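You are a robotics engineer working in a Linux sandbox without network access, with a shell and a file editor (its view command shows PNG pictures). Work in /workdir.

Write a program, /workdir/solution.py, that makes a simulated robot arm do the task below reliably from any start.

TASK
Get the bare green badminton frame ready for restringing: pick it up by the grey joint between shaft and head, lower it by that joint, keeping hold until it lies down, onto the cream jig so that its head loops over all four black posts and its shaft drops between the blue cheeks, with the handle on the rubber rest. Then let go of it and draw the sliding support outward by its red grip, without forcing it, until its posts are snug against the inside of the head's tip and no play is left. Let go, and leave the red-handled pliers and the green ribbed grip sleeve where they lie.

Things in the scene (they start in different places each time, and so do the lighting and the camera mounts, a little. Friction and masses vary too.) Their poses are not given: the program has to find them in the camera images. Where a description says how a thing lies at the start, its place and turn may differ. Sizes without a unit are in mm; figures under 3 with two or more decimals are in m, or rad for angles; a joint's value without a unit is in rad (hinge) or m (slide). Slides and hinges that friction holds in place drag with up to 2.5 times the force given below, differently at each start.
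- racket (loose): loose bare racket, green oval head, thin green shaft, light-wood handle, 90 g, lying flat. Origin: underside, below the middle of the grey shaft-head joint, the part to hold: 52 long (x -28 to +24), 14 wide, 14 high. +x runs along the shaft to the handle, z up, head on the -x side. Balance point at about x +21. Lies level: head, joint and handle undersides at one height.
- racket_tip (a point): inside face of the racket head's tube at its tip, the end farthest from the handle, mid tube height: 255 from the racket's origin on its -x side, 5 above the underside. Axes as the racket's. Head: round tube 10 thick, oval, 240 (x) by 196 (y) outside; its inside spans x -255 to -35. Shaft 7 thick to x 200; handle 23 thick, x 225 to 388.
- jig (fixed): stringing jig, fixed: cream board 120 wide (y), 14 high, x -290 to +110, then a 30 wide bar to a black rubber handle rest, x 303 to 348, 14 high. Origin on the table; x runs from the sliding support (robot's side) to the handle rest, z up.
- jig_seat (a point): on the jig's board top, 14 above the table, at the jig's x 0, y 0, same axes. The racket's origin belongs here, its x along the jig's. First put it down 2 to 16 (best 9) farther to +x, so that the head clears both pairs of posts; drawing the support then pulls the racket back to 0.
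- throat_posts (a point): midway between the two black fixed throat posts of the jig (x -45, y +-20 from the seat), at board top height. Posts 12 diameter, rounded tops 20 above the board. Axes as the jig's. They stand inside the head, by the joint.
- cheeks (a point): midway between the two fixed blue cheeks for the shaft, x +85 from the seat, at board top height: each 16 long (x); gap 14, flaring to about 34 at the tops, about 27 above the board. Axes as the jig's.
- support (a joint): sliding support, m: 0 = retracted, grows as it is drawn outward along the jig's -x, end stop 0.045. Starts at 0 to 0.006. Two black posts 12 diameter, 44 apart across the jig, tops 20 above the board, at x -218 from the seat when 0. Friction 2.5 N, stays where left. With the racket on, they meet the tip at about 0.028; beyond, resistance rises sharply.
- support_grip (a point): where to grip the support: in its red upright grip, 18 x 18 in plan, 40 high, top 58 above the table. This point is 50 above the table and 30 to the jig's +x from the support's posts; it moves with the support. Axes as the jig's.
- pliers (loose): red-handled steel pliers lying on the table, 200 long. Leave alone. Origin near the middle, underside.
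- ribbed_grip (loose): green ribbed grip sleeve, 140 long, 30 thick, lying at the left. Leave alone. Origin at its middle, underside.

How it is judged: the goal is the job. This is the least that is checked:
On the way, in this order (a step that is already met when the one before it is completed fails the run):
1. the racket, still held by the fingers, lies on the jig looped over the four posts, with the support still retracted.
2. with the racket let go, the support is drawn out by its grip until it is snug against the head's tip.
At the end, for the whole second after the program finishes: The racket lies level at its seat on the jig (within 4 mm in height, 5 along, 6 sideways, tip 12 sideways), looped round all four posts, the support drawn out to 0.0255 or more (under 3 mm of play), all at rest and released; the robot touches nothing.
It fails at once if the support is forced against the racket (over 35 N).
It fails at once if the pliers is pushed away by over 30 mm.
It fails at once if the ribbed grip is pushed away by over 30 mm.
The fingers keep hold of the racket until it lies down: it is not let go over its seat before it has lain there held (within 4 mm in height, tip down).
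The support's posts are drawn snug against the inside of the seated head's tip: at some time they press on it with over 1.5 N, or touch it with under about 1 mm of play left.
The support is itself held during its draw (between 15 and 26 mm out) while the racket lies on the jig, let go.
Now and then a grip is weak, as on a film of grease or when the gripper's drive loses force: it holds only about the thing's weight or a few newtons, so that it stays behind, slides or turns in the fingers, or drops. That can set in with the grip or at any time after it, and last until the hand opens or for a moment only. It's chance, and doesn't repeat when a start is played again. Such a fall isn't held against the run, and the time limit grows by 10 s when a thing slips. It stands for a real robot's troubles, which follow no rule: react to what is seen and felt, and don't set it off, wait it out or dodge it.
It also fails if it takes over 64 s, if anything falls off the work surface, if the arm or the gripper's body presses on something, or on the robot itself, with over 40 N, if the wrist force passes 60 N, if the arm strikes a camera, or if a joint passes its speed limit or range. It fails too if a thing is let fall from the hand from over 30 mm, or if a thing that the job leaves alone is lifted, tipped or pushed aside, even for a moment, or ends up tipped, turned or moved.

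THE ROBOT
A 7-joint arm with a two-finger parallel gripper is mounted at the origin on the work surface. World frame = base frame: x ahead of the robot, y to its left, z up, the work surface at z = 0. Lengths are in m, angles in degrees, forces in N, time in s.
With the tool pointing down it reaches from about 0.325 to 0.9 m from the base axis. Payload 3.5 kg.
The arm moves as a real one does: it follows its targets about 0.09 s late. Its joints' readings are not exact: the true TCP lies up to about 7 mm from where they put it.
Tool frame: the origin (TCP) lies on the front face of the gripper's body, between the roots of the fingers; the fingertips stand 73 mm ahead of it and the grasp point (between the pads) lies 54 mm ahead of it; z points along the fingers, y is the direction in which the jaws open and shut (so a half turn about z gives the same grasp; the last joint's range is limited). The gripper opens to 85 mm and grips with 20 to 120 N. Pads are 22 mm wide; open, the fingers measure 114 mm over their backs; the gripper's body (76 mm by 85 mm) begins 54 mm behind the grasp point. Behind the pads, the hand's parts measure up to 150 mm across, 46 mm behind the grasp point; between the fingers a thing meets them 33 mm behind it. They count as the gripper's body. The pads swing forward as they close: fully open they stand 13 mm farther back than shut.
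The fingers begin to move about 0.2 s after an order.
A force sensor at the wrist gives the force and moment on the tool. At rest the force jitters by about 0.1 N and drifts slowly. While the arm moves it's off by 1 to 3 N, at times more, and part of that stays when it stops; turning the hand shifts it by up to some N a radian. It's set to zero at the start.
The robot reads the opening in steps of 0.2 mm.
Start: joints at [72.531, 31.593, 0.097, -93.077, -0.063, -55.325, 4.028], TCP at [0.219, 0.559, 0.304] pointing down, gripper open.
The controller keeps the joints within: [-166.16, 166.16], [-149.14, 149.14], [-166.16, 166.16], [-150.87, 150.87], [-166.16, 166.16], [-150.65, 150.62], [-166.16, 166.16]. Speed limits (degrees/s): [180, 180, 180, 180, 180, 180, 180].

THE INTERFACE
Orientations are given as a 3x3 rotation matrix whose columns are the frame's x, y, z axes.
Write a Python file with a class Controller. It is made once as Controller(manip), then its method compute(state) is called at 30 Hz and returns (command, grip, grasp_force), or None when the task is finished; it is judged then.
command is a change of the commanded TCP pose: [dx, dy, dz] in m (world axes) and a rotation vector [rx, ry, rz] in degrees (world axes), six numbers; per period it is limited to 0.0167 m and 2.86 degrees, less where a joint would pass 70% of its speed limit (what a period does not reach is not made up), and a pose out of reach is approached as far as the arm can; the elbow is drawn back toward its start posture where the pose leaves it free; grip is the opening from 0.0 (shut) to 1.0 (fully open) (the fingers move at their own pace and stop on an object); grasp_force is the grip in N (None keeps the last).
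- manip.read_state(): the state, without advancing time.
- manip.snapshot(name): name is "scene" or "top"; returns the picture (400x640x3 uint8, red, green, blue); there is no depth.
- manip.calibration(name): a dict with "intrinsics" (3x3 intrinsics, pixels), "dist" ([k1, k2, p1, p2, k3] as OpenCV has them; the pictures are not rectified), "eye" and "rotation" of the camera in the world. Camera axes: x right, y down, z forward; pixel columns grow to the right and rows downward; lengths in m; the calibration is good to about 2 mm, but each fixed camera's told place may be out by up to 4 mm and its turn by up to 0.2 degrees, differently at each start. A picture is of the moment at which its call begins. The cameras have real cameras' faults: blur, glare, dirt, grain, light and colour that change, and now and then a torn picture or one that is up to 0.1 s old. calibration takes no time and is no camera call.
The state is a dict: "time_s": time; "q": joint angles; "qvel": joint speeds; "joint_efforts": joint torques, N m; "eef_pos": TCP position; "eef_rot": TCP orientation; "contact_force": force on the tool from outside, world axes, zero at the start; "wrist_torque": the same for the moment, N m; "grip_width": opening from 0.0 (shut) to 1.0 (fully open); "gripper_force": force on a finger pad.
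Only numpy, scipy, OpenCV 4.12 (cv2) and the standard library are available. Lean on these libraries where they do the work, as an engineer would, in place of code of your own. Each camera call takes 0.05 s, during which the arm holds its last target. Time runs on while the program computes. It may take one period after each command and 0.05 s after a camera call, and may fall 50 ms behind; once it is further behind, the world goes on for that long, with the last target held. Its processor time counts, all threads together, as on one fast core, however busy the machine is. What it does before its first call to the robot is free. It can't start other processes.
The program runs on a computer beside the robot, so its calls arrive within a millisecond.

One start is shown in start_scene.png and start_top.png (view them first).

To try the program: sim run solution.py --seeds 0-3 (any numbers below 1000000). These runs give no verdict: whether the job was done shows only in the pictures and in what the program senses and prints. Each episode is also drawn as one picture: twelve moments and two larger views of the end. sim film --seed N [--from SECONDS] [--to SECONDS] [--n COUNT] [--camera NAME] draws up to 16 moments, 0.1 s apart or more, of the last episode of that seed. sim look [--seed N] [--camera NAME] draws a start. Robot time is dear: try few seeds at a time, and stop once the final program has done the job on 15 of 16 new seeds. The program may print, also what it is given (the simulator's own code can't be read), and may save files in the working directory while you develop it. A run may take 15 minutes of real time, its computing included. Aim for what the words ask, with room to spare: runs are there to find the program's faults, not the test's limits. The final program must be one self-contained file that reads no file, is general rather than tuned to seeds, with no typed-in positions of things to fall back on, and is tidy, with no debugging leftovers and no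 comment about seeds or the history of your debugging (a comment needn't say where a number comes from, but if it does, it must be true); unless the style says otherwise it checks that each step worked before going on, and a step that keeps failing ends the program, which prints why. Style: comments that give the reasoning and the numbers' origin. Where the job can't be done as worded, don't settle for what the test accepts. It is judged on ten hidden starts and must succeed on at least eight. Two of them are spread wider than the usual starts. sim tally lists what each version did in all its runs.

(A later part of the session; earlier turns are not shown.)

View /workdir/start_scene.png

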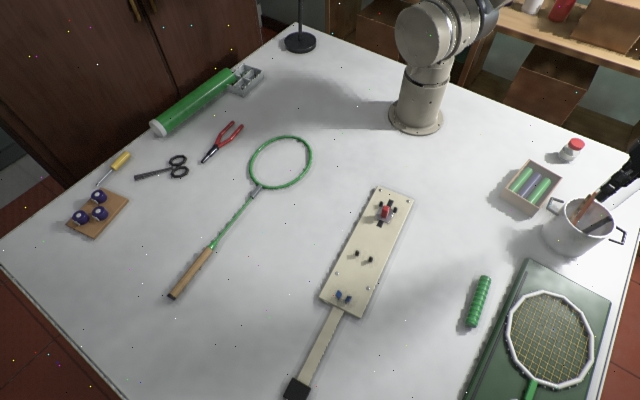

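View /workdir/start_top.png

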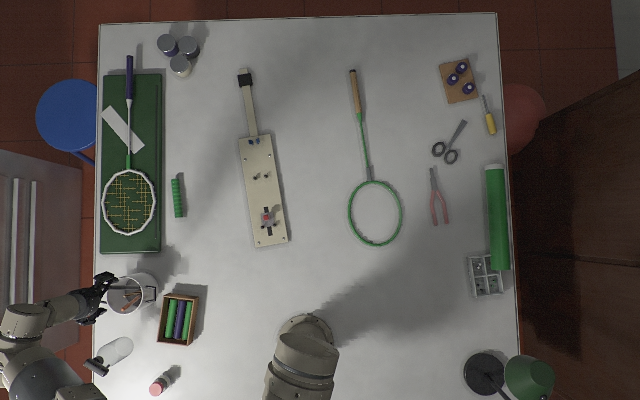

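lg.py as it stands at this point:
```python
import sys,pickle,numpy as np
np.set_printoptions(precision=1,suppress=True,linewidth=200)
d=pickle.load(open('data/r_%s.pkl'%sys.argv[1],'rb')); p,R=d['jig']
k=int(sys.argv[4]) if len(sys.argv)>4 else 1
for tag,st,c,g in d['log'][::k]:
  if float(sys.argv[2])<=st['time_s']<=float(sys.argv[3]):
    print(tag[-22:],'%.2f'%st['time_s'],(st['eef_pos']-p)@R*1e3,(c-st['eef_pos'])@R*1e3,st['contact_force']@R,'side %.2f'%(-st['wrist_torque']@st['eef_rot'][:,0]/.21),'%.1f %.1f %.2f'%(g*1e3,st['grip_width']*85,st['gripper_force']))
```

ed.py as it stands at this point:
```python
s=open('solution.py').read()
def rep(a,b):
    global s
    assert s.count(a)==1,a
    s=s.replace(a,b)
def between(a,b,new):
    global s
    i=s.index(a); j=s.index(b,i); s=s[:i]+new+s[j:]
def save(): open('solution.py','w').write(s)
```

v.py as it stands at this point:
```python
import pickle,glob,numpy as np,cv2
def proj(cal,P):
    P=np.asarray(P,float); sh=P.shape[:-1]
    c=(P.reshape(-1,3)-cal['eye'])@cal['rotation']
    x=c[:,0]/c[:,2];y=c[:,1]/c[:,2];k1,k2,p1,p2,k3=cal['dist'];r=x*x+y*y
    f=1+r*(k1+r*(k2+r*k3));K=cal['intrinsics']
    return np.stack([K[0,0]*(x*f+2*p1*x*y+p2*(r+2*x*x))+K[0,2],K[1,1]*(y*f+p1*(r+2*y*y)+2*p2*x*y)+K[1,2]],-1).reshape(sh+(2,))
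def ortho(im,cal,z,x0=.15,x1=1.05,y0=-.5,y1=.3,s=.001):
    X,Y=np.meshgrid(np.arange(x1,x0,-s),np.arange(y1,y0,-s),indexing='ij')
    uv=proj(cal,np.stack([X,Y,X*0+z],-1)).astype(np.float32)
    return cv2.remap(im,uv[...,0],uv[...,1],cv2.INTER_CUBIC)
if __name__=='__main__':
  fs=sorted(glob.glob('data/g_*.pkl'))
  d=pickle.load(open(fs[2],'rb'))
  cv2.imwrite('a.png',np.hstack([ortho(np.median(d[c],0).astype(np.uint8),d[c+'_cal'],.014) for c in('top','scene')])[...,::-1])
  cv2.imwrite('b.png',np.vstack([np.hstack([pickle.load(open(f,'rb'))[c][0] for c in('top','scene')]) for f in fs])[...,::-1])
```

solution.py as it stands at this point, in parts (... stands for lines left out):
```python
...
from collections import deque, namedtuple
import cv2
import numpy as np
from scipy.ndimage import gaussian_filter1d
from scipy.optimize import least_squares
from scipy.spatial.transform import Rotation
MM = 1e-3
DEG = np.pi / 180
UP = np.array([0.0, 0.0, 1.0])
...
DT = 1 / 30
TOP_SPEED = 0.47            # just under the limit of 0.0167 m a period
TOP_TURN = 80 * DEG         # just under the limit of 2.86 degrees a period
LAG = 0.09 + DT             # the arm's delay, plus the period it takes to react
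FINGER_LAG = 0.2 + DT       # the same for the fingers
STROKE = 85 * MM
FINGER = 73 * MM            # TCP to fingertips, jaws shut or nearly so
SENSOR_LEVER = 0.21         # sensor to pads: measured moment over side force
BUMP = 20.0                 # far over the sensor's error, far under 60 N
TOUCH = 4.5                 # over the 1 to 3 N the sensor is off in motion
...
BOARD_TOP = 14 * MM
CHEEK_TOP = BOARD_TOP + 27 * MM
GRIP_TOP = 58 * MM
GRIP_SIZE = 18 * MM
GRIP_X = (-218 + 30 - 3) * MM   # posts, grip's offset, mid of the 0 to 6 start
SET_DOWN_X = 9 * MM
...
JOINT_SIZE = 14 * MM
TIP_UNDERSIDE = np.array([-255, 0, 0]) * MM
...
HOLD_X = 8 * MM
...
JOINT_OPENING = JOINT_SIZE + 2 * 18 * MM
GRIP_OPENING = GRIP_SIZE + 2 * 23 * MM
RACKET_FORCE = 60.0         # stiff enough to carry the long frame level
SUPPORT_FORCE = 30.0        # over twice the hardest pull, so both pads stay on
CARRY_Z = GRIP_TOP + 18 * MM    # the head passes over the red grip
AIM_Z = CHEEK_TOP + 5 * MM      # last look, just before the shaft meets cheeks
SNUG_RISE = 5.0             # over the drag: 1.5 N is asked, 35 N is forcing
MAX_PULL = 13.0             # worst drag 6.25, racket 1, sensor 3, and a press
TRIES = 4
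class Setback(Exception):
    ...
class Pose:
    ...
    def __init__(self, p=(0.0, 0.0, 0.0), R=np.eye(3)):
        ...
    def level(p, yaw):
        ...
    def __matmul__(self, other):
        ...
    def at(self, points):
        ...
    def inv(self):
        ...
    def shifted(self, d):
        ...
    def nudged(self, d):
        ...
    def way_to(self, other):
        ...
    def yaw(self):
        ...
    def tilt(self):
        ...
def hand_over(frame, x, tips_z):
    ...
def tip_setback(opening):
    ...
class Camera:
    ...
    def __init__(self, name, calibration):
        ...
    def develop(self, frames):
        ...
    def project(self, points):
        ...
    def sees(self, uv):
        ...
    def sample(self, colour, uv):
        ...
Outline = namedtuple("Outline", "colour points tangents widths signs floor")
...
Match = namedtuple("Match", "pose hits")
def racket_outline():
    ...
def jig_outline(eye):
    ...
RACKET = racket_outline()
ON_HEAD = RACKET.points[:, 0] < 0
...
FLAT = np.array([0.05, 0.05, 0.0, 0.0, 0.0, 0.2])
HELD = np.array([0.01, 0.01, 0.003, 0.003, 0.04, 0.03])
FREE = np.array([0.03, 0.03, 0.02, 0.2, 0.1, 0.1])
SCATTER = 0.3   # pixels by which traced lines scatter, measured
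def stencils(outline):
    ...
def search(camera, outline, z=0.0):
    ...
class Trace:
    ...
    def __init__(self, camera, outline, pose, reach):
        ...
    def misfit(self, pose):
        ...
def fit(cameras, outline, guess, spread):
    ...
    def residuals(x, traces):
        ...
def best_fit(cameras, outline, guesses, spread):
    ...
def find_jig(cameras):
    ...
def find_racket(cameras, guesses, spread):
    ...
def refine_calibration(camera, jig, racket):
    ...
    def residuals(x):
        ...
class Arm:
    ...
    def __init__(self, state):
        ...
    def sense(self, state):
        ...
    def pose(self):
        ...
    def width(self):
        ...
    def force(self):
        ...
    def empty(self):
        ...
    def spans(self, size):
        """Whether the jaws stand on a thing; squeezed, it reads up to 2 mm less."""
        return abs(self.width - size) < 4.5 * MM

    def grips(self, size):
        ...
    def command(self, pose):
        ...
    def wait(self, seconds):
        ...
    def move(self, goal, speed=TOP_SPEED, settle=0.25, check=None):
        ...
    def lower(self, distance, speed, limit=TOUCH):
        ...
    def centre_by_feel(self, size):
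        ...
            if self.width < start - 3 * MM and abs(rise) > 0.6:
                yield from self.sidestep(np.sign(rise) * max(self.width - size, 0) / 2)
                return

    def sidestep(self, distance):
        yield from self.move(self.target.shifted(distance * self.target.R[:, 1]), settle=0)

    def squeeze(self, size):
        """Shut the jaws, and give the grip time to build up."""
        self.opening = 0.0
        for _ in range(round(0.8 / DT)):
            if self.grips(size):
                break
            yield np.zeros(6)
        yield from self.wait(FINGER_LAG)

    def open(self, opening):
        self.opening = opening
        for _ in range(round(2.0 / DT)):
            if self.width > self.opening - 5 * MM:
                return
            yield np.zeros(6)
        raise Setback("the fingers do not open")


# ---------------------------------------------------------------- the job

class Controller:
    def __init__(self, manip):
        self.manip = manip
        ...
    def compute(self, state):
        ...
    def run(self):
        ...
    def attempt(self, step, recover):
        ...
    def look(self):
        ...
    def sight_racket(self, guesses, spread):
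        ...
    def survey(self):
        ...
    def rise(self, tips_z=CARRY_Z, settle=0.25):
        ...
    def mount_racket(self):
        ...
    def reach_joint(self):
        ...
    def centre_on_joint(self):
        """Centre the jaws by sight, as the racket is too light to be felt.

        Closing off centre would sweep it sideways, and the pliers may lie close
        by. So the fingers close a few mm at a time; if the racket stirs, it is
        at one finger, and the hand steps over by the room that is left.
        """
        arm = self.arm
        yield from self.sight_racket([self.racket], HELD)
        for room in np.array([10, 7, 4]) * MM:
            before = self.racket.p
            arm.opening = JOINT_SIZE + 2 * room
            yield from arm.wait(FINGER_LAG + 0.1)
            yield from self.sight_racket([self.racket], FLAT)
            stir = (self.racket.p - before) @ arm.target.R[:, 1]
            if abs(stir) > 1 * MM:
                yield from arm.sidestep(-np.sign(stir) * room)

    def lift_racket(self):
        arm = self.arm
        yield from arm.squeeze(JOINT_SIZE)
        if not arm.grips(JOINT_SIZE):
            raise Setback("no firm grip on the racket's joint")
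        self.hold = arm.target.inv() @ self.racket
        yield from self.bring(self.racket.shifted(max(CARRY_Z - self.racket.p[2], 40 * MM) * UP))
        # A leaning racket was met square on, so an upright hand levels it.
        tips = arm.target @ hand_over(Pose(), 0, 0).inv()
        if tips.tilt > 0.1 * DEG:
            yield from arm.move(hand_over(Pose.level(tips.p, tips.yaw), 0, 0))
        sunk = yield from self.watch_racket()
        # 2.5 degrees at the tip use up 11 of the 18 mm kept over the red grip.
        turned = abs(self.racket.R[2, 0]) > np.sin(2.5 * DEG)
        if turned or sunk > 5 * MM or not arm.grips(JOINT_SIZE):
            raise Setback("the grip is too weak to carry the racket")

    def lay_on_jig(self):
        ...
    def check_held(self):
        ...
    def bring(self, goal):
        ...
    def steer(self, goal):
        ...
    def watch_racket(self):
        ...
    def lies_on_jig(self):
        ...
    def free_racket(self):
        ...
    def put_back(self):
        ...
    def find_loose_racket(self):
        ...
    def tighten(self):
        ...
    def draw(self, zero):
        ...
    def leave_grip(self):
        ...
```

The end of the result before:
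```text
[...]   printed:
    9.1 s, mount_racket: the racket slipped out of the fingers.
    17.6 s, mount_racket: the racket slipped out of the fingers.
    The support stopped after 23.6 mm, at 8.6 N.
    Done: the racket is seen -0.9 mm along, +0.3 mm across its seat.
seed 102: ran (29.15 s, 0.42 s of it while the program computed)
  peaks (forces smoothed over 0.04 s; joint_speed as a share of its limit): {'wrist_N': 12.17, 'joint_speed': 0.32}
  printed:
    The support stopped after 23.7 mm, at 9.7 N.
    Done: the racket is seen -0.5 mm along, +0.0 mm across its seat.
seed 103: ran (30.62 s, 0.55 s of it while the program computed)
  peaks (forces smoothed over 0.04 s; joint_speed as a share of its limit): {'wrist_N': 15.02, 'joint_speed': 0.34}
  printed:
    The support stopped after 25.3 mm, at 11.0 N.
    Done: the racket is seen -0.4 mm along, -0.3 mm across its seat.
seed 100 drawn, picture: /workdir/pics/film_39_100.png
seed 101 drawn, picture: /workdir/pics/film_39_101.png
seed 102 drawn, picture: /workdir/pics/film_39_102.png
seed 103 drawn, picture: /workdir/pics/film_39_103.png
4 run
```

```bash
cd /workdir; sim film --seed 101 --from 8.2 --to 18.2 --n 16; sim film --seed 100 --from 8.5 --to 13 --n 8
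```

View /workdir/pics/film_39_101.png

View /workdir/pics/film_39_100.png

```text
picture: /workdir/pics/part_0_101.png
picture: /workdir/pics/part_1_100.png
```

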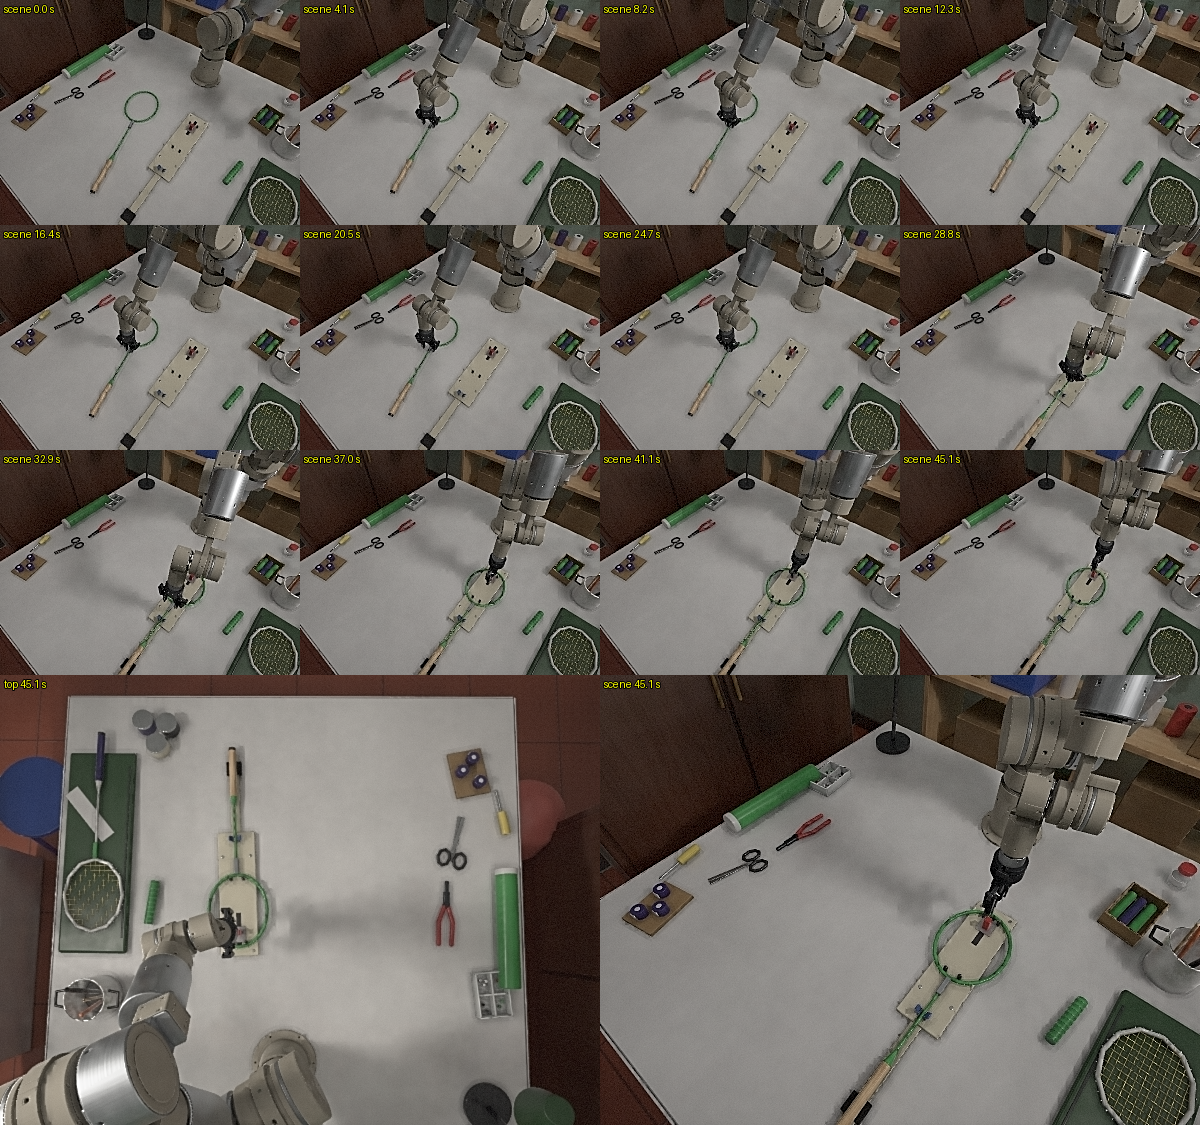

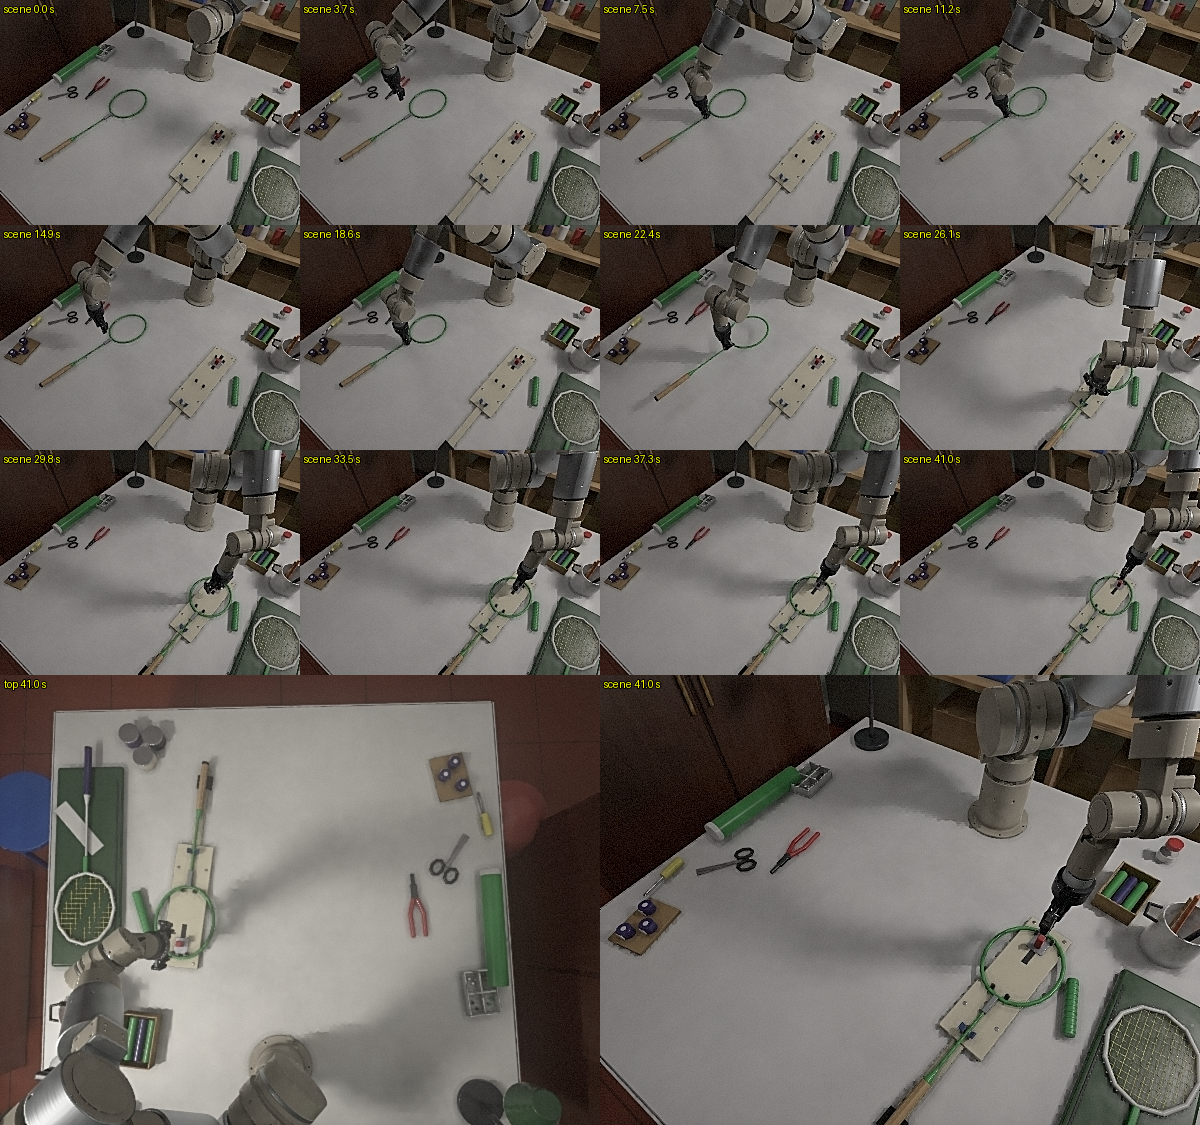

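```bash
cd /workdir; cat solution.py dev_tail.py > dev.py; sim run dev.py --seeds 101; sim tally
```

```text
seed 101: ran (28.5 s, 0.37 s of it while the program computed)
  peaks (forces smoothed over 0.04 s; joint_speed as a share of its limit): {'wrist_N': 15.31, 'joint_speed': 0.33}
  printed:
      0.3 see(jig) [ -28.6 -278.4    0. ] [ 0.  0. 14.] hits 128 62  dz 0.0
      5.8 see(jig) [ -28.6 -278.6    0.2] [ 0.   0.1 13.9] hits 83 49  dz 0.2
      6.5 see(jig) [ -28.6 -278.6    0.2] [ 0.   0.1 14. ] hits 84 49  dz 0.0
      7.2 see(jig) [ -28.5 -278.6    0.2] [ 0.   0.1 13.9] hits 84 49  dz 0.0
      7.8 see(jig) [ -27.7 -282.6    0.2] [ 0.   0.1 14. ] hits 84 50  dz 0.0
      7.8 sidestep at width 22.0
      9.9 see(jig) [ -28.5 -280.6   74.8] [ 0.1  0.1 13.6] hits 79 51  dz -1.2
      12.0 see(jig) [13.1  0.3 77.5] [-0.  -0.4 -0.2] hits 80 54  dz 1.5
      13.1 see(jig) [ 9.6  0.5 46.7] [-0.  -0.6  0.1] hits 86 54  dz 0.7
      15.3 see(jig) [ 9.3  0.4 16. ] [-0.1 -0.5  0.1] hits 83 50  dz 0.5
      18.5 see(jig) [ 9.6  0.6 15.8] [ 0.3 -0.5  0.1] hits 112 57  dz -0.2
      21.3 sidestep at width 33.1
    The support stopped after 23.6 mm, at 8.4 N.
      25.4 drawn 23.6 drag 2.7 F [ 8.8 -4.4  5.6]
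      27.2 see(jig) [-0.9  0.3 15.9] [ 0.2 -0.2  0.1] hits 114 56  dz 0.1
    Done: the racket is seen -0.9 mm along, +0.3 mm across its seat.
      key 38223813 jig [618.6 163.5   0. ] [0.  0.  3.3] racket [ 606.3 -116.1    0. ] [ 0.   0.  17.3] bias [-0.4  5.4  0.1]
seed 101 drawn, picture: /workdir/pics/film_40_101.png
1 run
version 1, grab.py: 16 runs, on seeds 0-15; peak wrist force 0 N, highest fall 0 mm, largest shift of a thing to be left alone 0 mm
version 2, ex.py: 1 runs, on seeds 0; peak wrist force 19 N, highest fall 0 mm, largest shift of a thing to be left alone 0 mm
version 3, dev.py: 3 runs, on seeds 1,9,15; peak wrist force 14 N, highest fall 0 mm, largest shift of a thing to be left alone 0 mm
version 4, dev.py: 2 runs, on seeds 9,11; peak wrist force 17 N, highest fall 0 mm, largest shift of a thing to be left alone 0 mm
version 5, inj.py: 6 runs, on seeds 0-5; peak wrist force 14 N, highest fall 39 mm, largest shift of a thing to be left alone 0 mm
version 6, inj.py: 4 runs, on seeds 6-8,10; peak wrist force 15 N, highest fall 40 mm, largest shift of a thing to be left alone 0 mm
version 7, inj.py: 3 runs, on seeds 8,12-13; peak wrist force 15 N, highest fall 38 mm, largest shift of a thing to be left alone 0 mm
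version 8, solution.py as it stands: 4 runs, on seeds 100-103; peak wrist force 15 N, highest fall 15 mm, largest shift of a thing to be left alone 0 mm
version 9, dev.py: 1 runs, on seeds 101; peak wrist force 15 N, highest fall 0 mm, largest shift of a thing to be left alone 0 mm
```

```bash
cd /workdir; sim run solution.py --seeds 104-109
```

```text
seed 104: ran (56.62 s, 0.88 s of it while the program computed)
  peaks (forces smoothed over 0.04 s; joint_speed as a share of its limit): {'wrist_N': 15.0, 'joint_speed': 0.32}
  printed:
    8.7 s, mount_racket: no firm grip on the racket's joint.
    16.7 s, mount_racket: no firm grip on the racket's joint.
    26.0 s, mount_racket: the grip is too weak to carry the racket.
    The support stopped after 25.4 mm, at 10.1 N.
    Done: the racket is seen -0.9 mm along, +0.7 mm across its seat.
seed 105: ran (29.82 s, 0.29 s of it while the program computed)
  peaks (forces smoothed over 0.04 s; joint_speed as a share of its limit): {'wrist_N': 14.29, 'joint_speed': 0.34}
  printed:
    The support stopped after 25.7 mm, at 7.7 N.
    Done: the racket is seen -0.6 mm along, -0.0 mm across its seat.
seed 106: ran (30.21 s, 0.34 s of it while the program computed)
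  peaks (forces smoothed over 0.04 s; joint_speed as a share of its limit): {'wrist_N': 16.17, 'joint_speed': 0.35}
  printed:
    The support stopped after 27.1 mm, at 10.6 N.
    Done: the racket is seen -0.5 mm along, +0.4 mm across its seat.
seed 107: ran (30.82 s, 0.38 s of it while the program computed)
  peaks (forces smoothed over 0.04 s; joint_speed as a share of its limit): {'wrist_N': 17.73, 'joint_speed': 0.37}
  printed:
    The support stopped after 28.2 mm, at 11.3 N.
    Done: the racket is seen -0.6 mm along, +0.2 mm across its seat.
seed 108: ran (30.01 s, 0.34 s of it while the program computed)
  peaks (forces smoothed over 0.04 s; joint_speed as a share of its limit): {'wrist_N': 16.82, 'joint_speed': 0.32}
  printed:
    The support stopped after 26.4 mm, at 11.2 N.
    Done: the racket is seen -0.6 mm along, +0.4 mm across its seat.
seed 109: ran (29.96 s, 0.39 s of it while the program computed)
  peaks (forces smoothed over 0.04 s; joint_speed as a share of its limit): {'wrist_N': 15.93, 'joint_speed': 0.34}
  printed:
    The support stopped after 25.9 mm, at 10.1 N.
    Done: the racket is seen -0.6 mm along, +0.1 mm across its seat.
seed 104 drawn, picture: /workdir/pics/film_46_104.png
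seed 105 drawn, picture: /workdir/pics/film_46_105.png
seed 106 drawn, picture: /workdir/pics/film_46_106.png
seed 107 drawn, picture: /workdir/pics/film_46_107.png
seed 108 drawn, picture: /workdir/pics/film_46_108.png
seed 109 drawn, picture: /workdir/pics/film_46_109.png
6 run
```

```bash
cd /workdir; sim film --seed 104 --from 24.4 --to 28.5 --n 8; sim run dev.py --seeds 104 | tee out.txt; k=$(grep -o "key [0-9]*" out.txt | cut -d' ' -f2); python3 lg.py $k 8.1 10.2 3
```

```text
picture: /workdir/pics/part_2_104.png
seed 104: ran (29.38 s, 0.42 s of it while the program computed)
  peaks (forces smoothed over 0.04 s; joint_speed as a share of its limit): {'wrist_N': 14.87, 'joint_speed': 0.31}
  printed:
      0.3 see(jig) [  20.4 -417.1    0. ] [ 0.   0.  18.3] hits 128 62  dz 0.0
      6.0 see(jig) [  20.7 -417.3   -0.2] [ 0.1  0.  18.3] hits 82 50  dz -0.2
      6.7 see(jig) [  20.7 -417.3   -0.2] [ 0.1  0.  18.3] hits 81 50  dz 0.0
      7.4 see(jig) [  20.6 -417.3   -0.2] [ 0.1  0.  18.3] hits 82 50  dz 0.0
      8.1 see(jig) [  21.4 -420.3   -0.2] [ 0.1  0.  18.3] hits 82 50  dz 0.0
      8.1 sidestep at width 22.0
      10.2 see(jig) [  20.9 -418.4   75. ] [ 0.2  0.1 17.8] hits 79 49  dz -1.0
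      12.7 see(jig) [14.6 -0.5 73.8] [ 0.   0.1 -0.3] hits 75 61  dz -2.2
      13.7 see(jig) [ 9.5  0.7 46.7] [ 0.  -0.1  0.1] hits 76 55  dz 0.7
      15.8 see(jig) [ 9.1  0.4 15.7] [ 0.  -0.3  0.1] hits 76 51  dz -0.1
      19.1 see(jig) [ 9.2  0.4 15.2] [-0.  -0.2  0.1] hits 112 51  dz -0.5
      22.0 sidestep at width 27.1
    The support stopped after 25.3 mm, at 9.9 N.
      26.3 drawn 25.4 drag 4.6 F [11.  -5.7 -4.5]
      28.1 see(jig) [-0.9  0.5 15.4] [ 0.  -0.1  0.1] hits 119 52  dz 0.2
    Done: the racket is seen -0.9 mm along, +0.5 mm across its seat.
      key 40033222 jig [624.4 227.1   0. ] [ 0.   0.  -6.1] racket [ 600.7 -189.9    0. ] [ 0.   0.  12.2] bias [0.5 5.5 0.1]
seed 104 drawn, picture: /workdir/pics/film_47_104.png
1 run
on_joint/sidestep/move 8.12 [  29.1 -415.    75.4] [-1.7  2.3 -0.2] [-0.4 -0.2 -0. ] side -0.04 22.0 22.0 0.00
on_joint/sidestep/move 8.22 [  28.5 -414.5   75.3] [-1.7  3.6 -0.1] [-0.2 -0.9  0.7] side 0.12 22.0 22.0 0.00
et/lift_racket/squeeze 8.32 [  27.5 -411.7   75.3] [-0.7  0.9 -0.2] [-0.9 -0.1 -0.4] side -0.17 0.0 22.0 0.00
et/lift_racket/squeeze 8.42 [  27.9 -411.1   75.5] [-1.1  0.3 -0.3] [-0.5 -0.4 -0.5] side -0.03 0.0 22.0 0.00
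et/lift_racket/squeeze 8.52 [  27.9 -411.1   75.5] [-1.1  0.3 -0.4] [-1.6  0.5  3.2] side 1.30 0.0 13.7 5.68
ft_racket/squeeze/wait 8.62 [  28.5 -410.6   75.8] [-1.7 -0.2 -0.6] [-0.6 -0.4  1.1] side -0.26 0.0 12.1 61.96
ft_racket/squeeze/wait 8.72 [  28.4 -410.7   75.7] [-1.6 -0.1 -0.6] [0.2 0.5 3.9] side -0.66 0.0 12.1 62.45
lift_racket/bring/move 8.82 [  28.3 -410.7   75.7] [-1.6 -0.1 -0.4] [0.6 0.6 5. ] side -0.97 0.0 12.1 62.56
lift_racket/bring/move 8.92 [  28.2 -410.9   75.7] [-1.5  0.1  2.8] [0.5 0.1 3.1] side -0.46 0.0 12.1 62.39
lift_racket/bring/move 9.02 [  26.6 -411.    76.8] [ 0.1  0.2 12.8] [-0.8  0.3 -1.3] side -0.06 0.0 12.1 61.83
lift_racket/bring/move 9.12 [  25.8 -410.9   86. ] [ 0.9  0.1 23.5] [-0.8 -0.9 -0.9] side -0.01 0.0 12.1 61.82
lift_racket/bring/move 9.22 [  26. -411.  106.] [ 0.8  0.2 25. ] [0.7 0.9 1.7] side -0.09 0.0 12.1 61.82
lift_racket/bring/move 9.32 [  27.8 -411.4  130.4] [-1.1  0.6 14.8] [-0.1  1.2  2.4] side -0.05 0.0 12.1 61.84
lift_racket/bring/move 9.42 [  28.9 -411.7  148. ] [-2.2  0.9  2.6] [-0.1  0.1  0.4] side -0.07 0.0 12.1 61.85
lift_racket/bring/move 9.52 [  28.5 -411.6  153.2] [-1.7  0.8 -1.9] [-0.3 -0.7  0. ] side 0.02 0.0 12.1 61.84
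racket/bring/move/wait 9.62 [  27.5 -411.   151.7] [-0.7  0.2 -0.4] [-1.2 -0.2 -1.3] side -0.12 0.0 12.1 61.83
racket/bring/move/wait 9.72 [  27.4 -411.1  150.8] [-0.7  0.2  0.5] [-0.4 -0.6 -1. ] side -0.02 0.0 12.1 61.83
cket/sight_racket/look 9.82 [  27.6 -411.2  150.8] [-0.9  0.4  0.5] [-0.3 -0.5 -0.9] side -0.07 0.0 12.1 61.83
```

```bash
cd /workdir; python3 - <<'E'
from ed import *
between("    def squeeze(self","    def open(",'''    def squeeze(self, size):
        """Shut the jaws on a thing; if the grip is feeble, take it afresh."""
        for again in (False, True, True):
            if again:
                yield from self.open(size + 30 * MM)
            self.opening = 0.0
            for _ in range(round(0.9 / DT)):
                if self.grips(size):
                    break
                yield np.zeros(6)
            yield from self.wait(FINGER_LAG)
            if self.grips(size):
                return
            if not self.spans(size):
                raise Setback(f"the jaws closed to {self.width / MM:.0f} mm, not on the part")
        raise Setback("the grip stays feeble")

''')
rep('''        if not arm.grips(JOINT_SIZE):
            raise Setback("no firm grip on the racket's joint")
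''','')
rep("TRIES = 4","TRIES = 6                   # about as many as the time allows")
rep('''                yield from arm.sidestep(-np.sign(stir) * room)
''','''                step = -np.sign(stir) * room
                self.bias[:2] += step * arm.target.R[:2, 1]
                yield from arm.sidestep(step)
''')
rep("it reads up to 2 mm less","it may read 2 mm less")
save()
E
sim run solution.py --seeds 200-205
```

```text
seed 200: ran (30.69 s, 0.36 s of it while the program computed)
  peaks (forces smoothed over 0.04 s; joint_speed as a share of its limit): {'wrist_N': 12.57, 'joint_speed': 0.31}
  printed:
    The support stopped after 28.4 mm, at 10.1 N.
    Done: the racket is seen -1.1 mm along, -0.1 mm across its seat.
seed 201: ran (30.17 s, 0.38 s of it while the program computed)
  peaks (forces smoothed over 0.04 s; joint_speed as a share of its limit): {'wrist_N': 15.28, 'joint_speed': 0.33}
  printed:
    The support stopped after 24.0 mm, at 11.4 N.
    Done: the racket is seen -0.7 mm along, +0.2 mm across its seat.
seed 202: ran (29.89 s, 0.33 s of it while the program computed)
  peaks (forces smoothed over 0.04 s; joint_speed as a share of its limit): {'wrist_N': 13.9, 'joint_speed': 0.34}
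  printed:
    The support stopped after 27.9 mm, at 8.9 N.
    Done: the racket is seen -1.1 mm along, +0.4 mm across its seat.
seed 203: ran (28.58 s, 0.38 s of it while the program computed)
  peaks (forces smoothed over 0.04 s; joint_speed as a share of its limit): {'wrist_N': 13.03, 'joint_speed': 0.32}
  printed:
    The support stopped after 25.0 mm, at 9.6 N.
    Done: the racket is seen +0.2 mm along, -0.2 mm across its seat.
seed 204: ran (29.78 s, 0.45 s of it while the program computed)
  peaks (forces smoothed over 0.04 s; joint_speed as a share of its limit): {'wrist_N': 12.91, 'joint_speed': 0.33}
  printed:
    The support stopped after 23.6 mm, at 10.8 N.
    Done: the racket is seen -1.1 mm along, +0.5 mm across its seat.
seed 205: ran (30.36 s, 0.29 s of it while the program computed)
  peaks (forces smoothed over 0.04 s; joint_speed as a share of its limit): {'wrist_N': 17.27, 'joint_speed': 0.35}
  printed:
    The support stopped after 26.8 mm, at 11.6 N.
    Done: the racket is seen -0.6 mm along, +0.2 mm across its seat.
seed 200 drawn, picture: /workdir/pics/film_53_200.png
seed 201 drawn, picture: /workdir/pics/film_53_201.png
seed 202 drawn, picture: /workdir/pics/film_53_202.png
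seed 203 drawn, picture: /workdir/pics/film_53_203.png
seed 204 drawn, picture: /workdir/pics/film_53_204.png
seed 205 drawn, picture: /workdir/pics/film_53_205.png
6 run
```

```bash
cd /workdir; sim run solution.py --seeds 206-210
```

```text
seed 206: ran (29.37 s, 0.33 s of it while the program computed)
  peaks (forces smoothed over 0.04 s; joint_speed as a share of its limit): {'wrist_N': 17.34, 'joint_speed': 0.34}
  printed:
    The support stopped after 25.6 mm, at 10.4 N.
    Done: the racket is seen -0.3 mm along, +0.5 mm across its seat.
seed 207: ran (30.26 s, 0.36 s of it while the program computed)
  peaks (forces smoothed over 0.04 s; joint_speed as a share of its limit): {'wrist_N': 10.71, 'joint_speed': 0.34}
  printed:
    The support stopped after 25.4 mm, at 7.9 N.
    Done: the racket is seen -0.5 mm along, +0.0 mm across its seat.
seed 208: ran (29.49 s, 0.36 s of it while the program computed)
  peaks (forces smoothed over 0.04 s; joint_speed as a share of its limit): {'wrist_N': 12.4, 'joint_speed': 0.32}
  printed:
    The support stopped after 27.8 mm, at 8.5 N.
    Done: the racket is seen +0.1 mm along, +0.2 mm across its seat.
seed 209: ran (29.53 s, 0.33 s of it while the program computed)
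  peaks (forces smoothed over 0.04 s; joint_speed as a share of its limit): {'wrist_N': 14.79, 'joint_speed': 0.3}
  printed:
    The support stopped after 28.4 mm, at 8.4 N.
    Done: the racket is seen -0.4 mm along, +0.5 mm across its seat.
seed 210: stopped at 64.00 s: out of time (64.0 s, 1.23 s of it while the program computed)
  peaks (forces smoothed over 0.04 s; joint_speed as a share of its limit): {'wrist_N': 12.71, 'joint_speed': 0.29}
  printed:
    10.1 s, mount_racket: the grip is too weak to carry the racket.
    21.6 s, mount_racket: the grip is too weak to carry the racket.
    33.1 s, mount_racket: the grip is too weak to carry the racket.
    44.6 s, mount_racket: the grip is too weak to carry the racket.
    56.1 s, mount_racket: the grip is too weak to carry the racket.
seed 206 drawn, picture: /workdir/pics/film_58_206.png
seed 207 drawn, picture: /workdir/pics/film_58_207.png
seed 208 drawn, picture: /workdir/pics/film_58_208.png
seed 209 drawn, picture: /workdir/pics/film_58_209.png
seed 210 drawn, picture: /workdir/pics/film_58_210.png
5 run
```

```bash
cd /workdir; cat solution.py dev_tail.py > dev.py; cat >> dev.py <<'E'
def _stop(s):
    raise Setback('test ends')
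    yield
Controller.free_racket=_stop
E
sim run dev.py --seeds 210 | tee out.txt; k=$(grep -o "key [0-9]*" out.txt | cut -d' ' -f2); python3 lg.py $k 8.6 10.2 6; python3 - $k <<'E'
from v import *
import sys
d=pickle.load(open('data/r_%s.pkl'%sys.argv[1],'rb')); P=d['pics']
r=[np.hstack([P[i][2],P[i+1][2]]) for i in (0,2,len(P)-2)]
cv2.imwrite('a.png',cv2.resize(np.vstack(r),None,fx=1.4,fy=1.4)[...,::-1])
E
```

View /workdir/a.png

```text
seed 210: ran (11.33 s, 0.33 s of it while the program computed)
  peaks (forces smoothed over 0.04 s; joint_speed as a share of its limit): {'wrist_N': 7.54, 'joint_speed': 0.29}
  printed:
      0.3 see(jig) [  72.8 -459.6    0. ] [ 0.   0.  19.6] hits 118 51  dz 0.0
      5.9 see(jig) [  72.2 -459.8   -0.9] [-0.2 -0.2 19.6] hits 77 38  dz -0.9
      6.6 see(jig) [  72.1 -459.8   -0.9] [-0.2 -0.2 19.6] hits 76 36  dz 0.0
      7.3 see(jig) [  73.  -462.7   -0.9] [-0.2 -0.2 19.7] hits 77 38  dz 0.0
      7.3 sidestep at width 28.0
      8.1 see(jig) [  73.  -462.7   -0.9] [-0.2 -0.2 19.7] hits 75 38  dz 0.0
      10.0 see(jig) [  72.8 -461.9   70.4] [ 0.3  1.2 18.9] hits 74 47  dz -5.6
    10.0 s, mount_racket: the grip is too weak to carry the racket.
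    Giving up: test ends.
      key 40386747 jig [582.4 291.4   0. ] [0.  0.  3.4] racket [ 682.6 -163.     0. ] [ 0.  0. 23.] bias [-3.6  8.5  1.1]
seed 210 drawn, picture: /workdir/pics/film_59_210.png
1 run
ft_racket/squeeze/wait 8.63 [  79.1 -450.9   76.6] [-1.2  0.6 -0.5] [-0.1 -0.5  2.9] side -0.43 0.0 11.9 62.26
lift_racket/bring/move 8.83 [  79.  -450.8   76.6] [-1.   0.5  5.5] [-0.2 -0.8 -0.4] side 0.01 0.0 11.9 61.86
lift_racket/bring/move 9.03 [  77.1 -450.2   92.5] [ 0.9 -0.1 25.8] [-1.6 -1.4 -2.7] side -0.10 0.0 11.9 61.79
lift_racket/bring/move 9.23 [  79.7 -451.6  139.7] [-1.7  1.3  9.8] [ 0.6  0.5 -0.5] side -0.03 0.0 11.9 61.82
racket/bring/move/wait 9.43 [  79.3 -451.   154.5] [-1.3  0.6 -1.6] [-0.1 -0.8 -0.9] side -0.01 0.0 11.9 61.82
racket/bring/move/wait 9.63 [  78.6 -450.7  152.2] [-0.7  0.4  0.7] [-0.4 -0.6 -1.2] side -0.02 0.0 11.9 61.81
```

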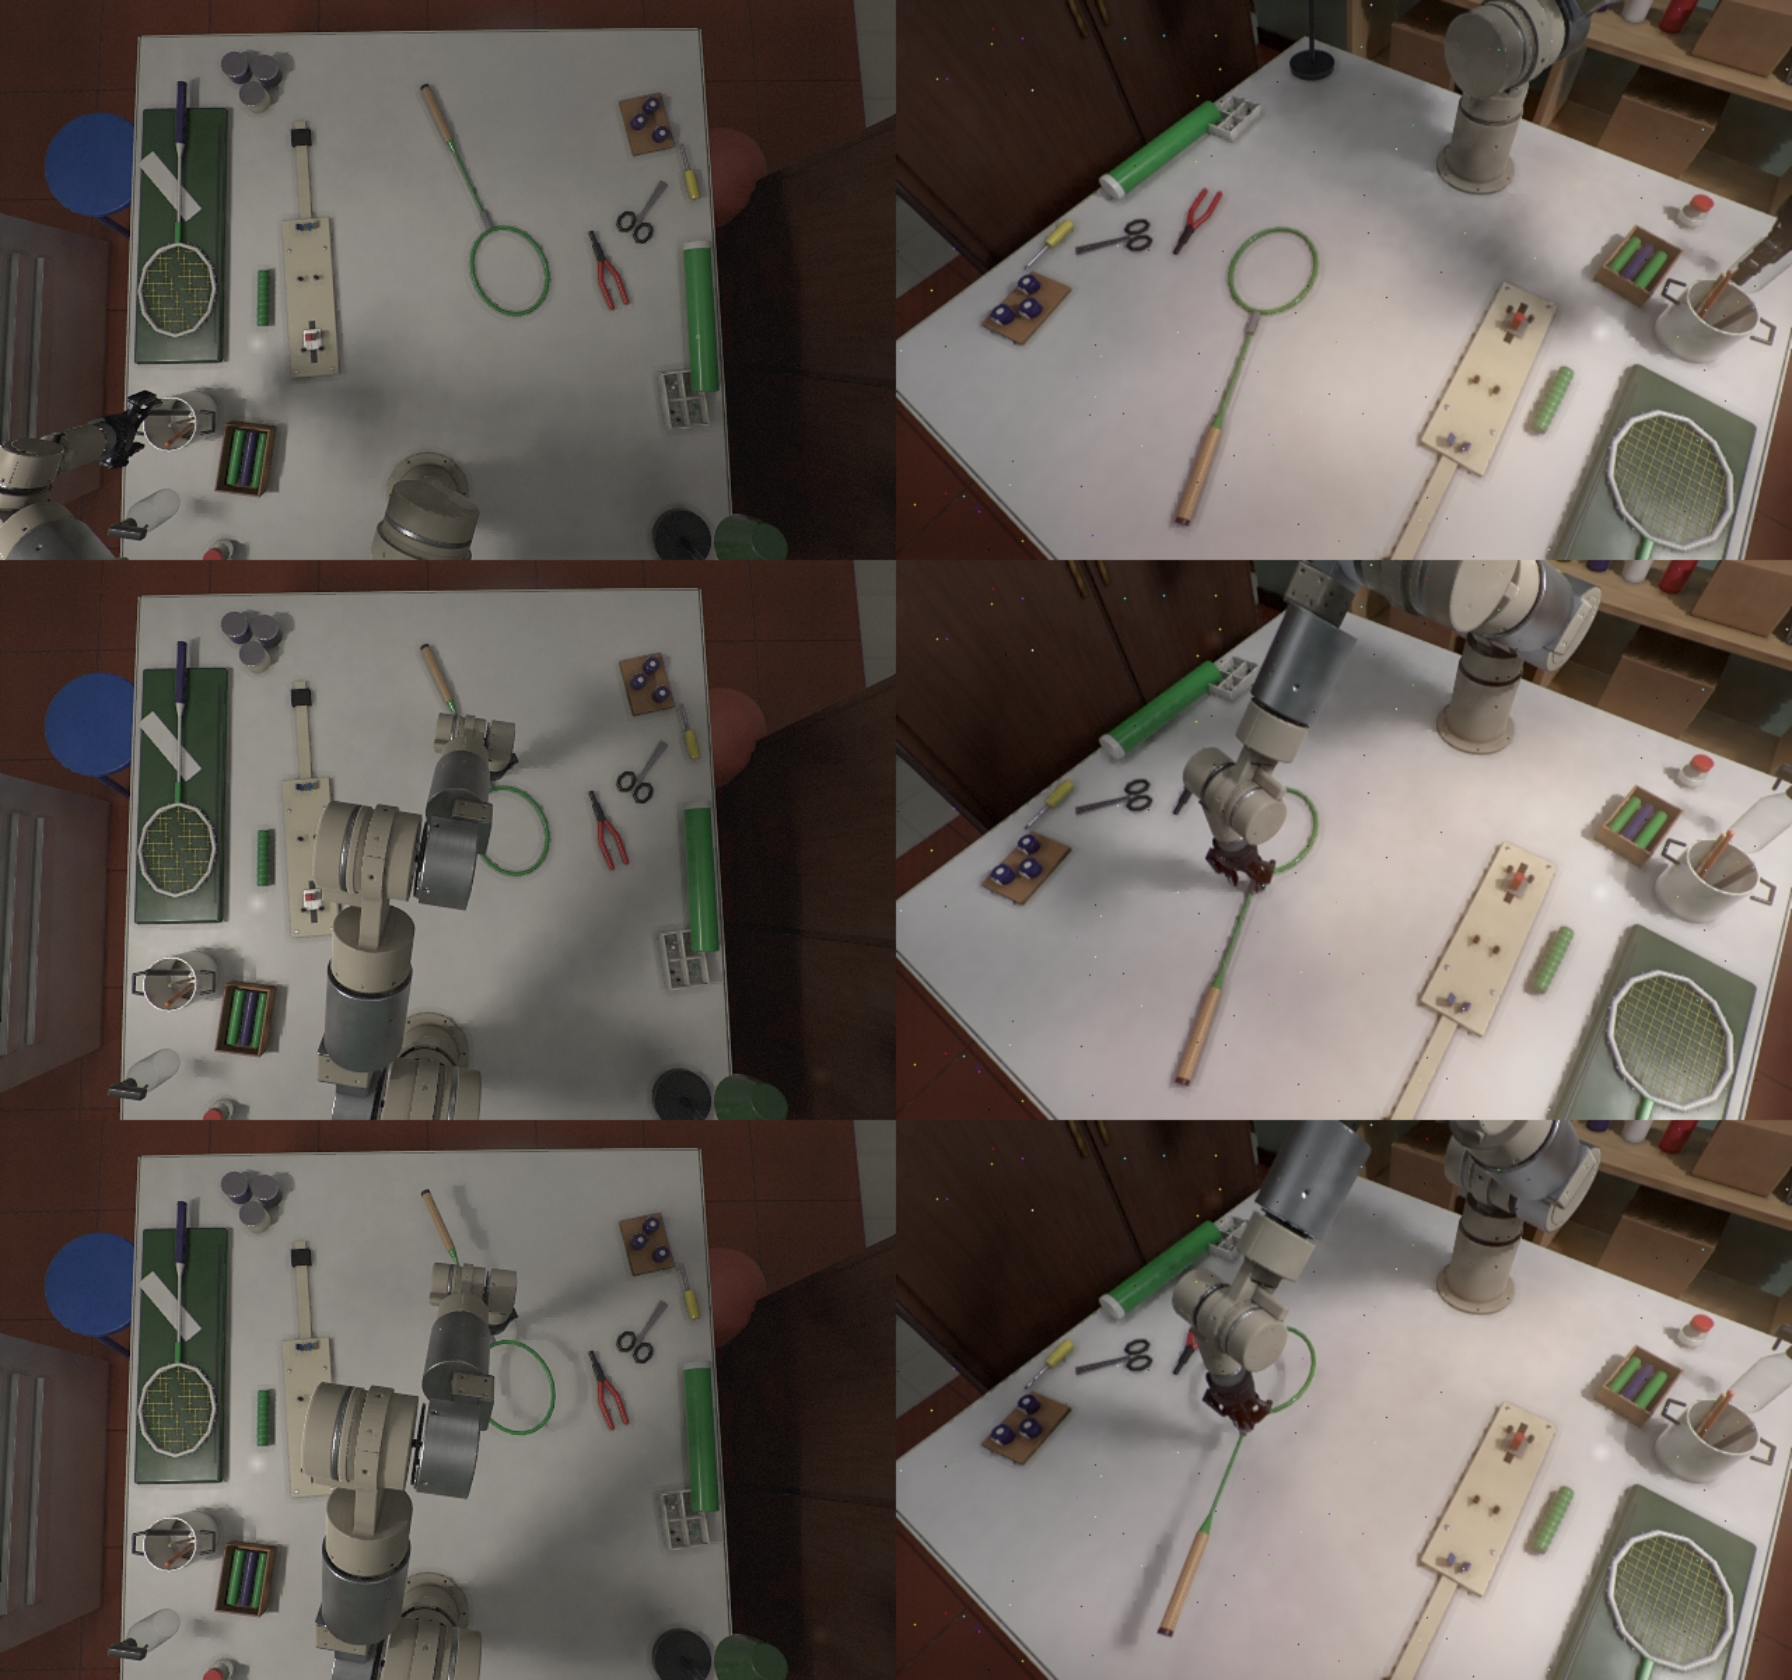

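```bash
cd /workdir; cat > t3.py <<'E'
from solution import *
import pickle,glob
np.set_printoptions(precision=1,suppress=True,linewidth=200)
old=Camera.develop
def mk(off):
  def develop(self,frames):
    f=np.array(frames,np.float32)
    a,b,c=f/np.median(f[:,100:300:4,160:480:4],axis=(1,2),keepdims=True)
    m=np.clip(c,np.minimum(a,b),np.maximum(a,b))
    m=(1+off)*np.log(m+off)
    rect=cv2.initUndistortRectifyMap(self.K,self.dist,None,self.K,(640,400),cv2.CV_32FC1)
    r,g,b=cv2.split(cv2.remap(m,*rect,cv2.INTER_CUBIC,borderMode=cv2.BORDER_REPLICATE))
    self.maps={'green':g-r,'yellow':(r+g)/2-b}
  return develop
D=[(f,pickle.load(open(f,'rb'))) for f in sorted(glob.glob('data/r_*'))]
for name,dev in [('old',old)]+[(o,mk(o)) for o in(.3,.7,1.5)]:
  Camera.develop=dev; rows=[]
  for f,d in D:
    cams=[Camera(n,d['cams'][n]) for n in('top','scene')]; P=d['pics']
    def at(i):
      for k,c in enumerate(cams): c.develop([P[2*i+k][2]]*3)
    at(0); j=find_jig(cams); m=best_fit(cams,RACKET,[search(c,RACKET) for c in cams],FLAT); r=m.pose
    jh=min(fit([c],jig_outline(j.inv().at(c.pose.p)),j,FLAT).hits.mean() for c in cams)
    for c in cams: refine_calibration(c,j,r)
    at(1); r=find_racket(cams,[r],HELD); at(5); e=r.shifted((CARRY_Z-r.p[2])*UP); m2=fit(cams,RACKET,e,HELD); u=m2.pose
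    row=[m.hits.sum(),100*jh,m2.hits.sum(),(u.p-e.p)[2]*1e3,u.R[2,0]*57.3]
    if '38570734' in f or '40125995' in f or '36846172' in f: row[2:]=[np.nan]*3
    if '40386747' in f: row+=[np.nan]*4; print('  210:',np.array(row))
    else:
      at(len(P)//2-1); s=j.inv()@find_racket(cams,[j.shifted(.014*UP)],FREE); row+=[*(s.p*1e3-[0,0,14]),s.at(TIP_UNDERSIDE)[2]*1e3-14]
    rows.append(row)
  print(name,'hits jig% hits sunk pitch x y z tipz\n',np.nanmin(rows,0),np.nanmax(rows,0),np.nanstd(rows,0))
E
python3 t3.py
```

```text
Traceback (most recent call last):
  File "/workdir/t3.py", line 25, in <module>
    at(1); r=find_racket(cams,[r],HELD); at(5); e=r.shifted((CARRY_Z-r.p[2])*UP); m2=fit(cams,RACKET,e,HELD); u=m2.pose
             ~~~~~~~~~~~^^^^^^^^^^^^^^^
  File "/workdir/solution.py", line 354, in find_racket
    raise Setback("the racket is not seen well enough")
solution.Setback: the racket is not seen well enough
```

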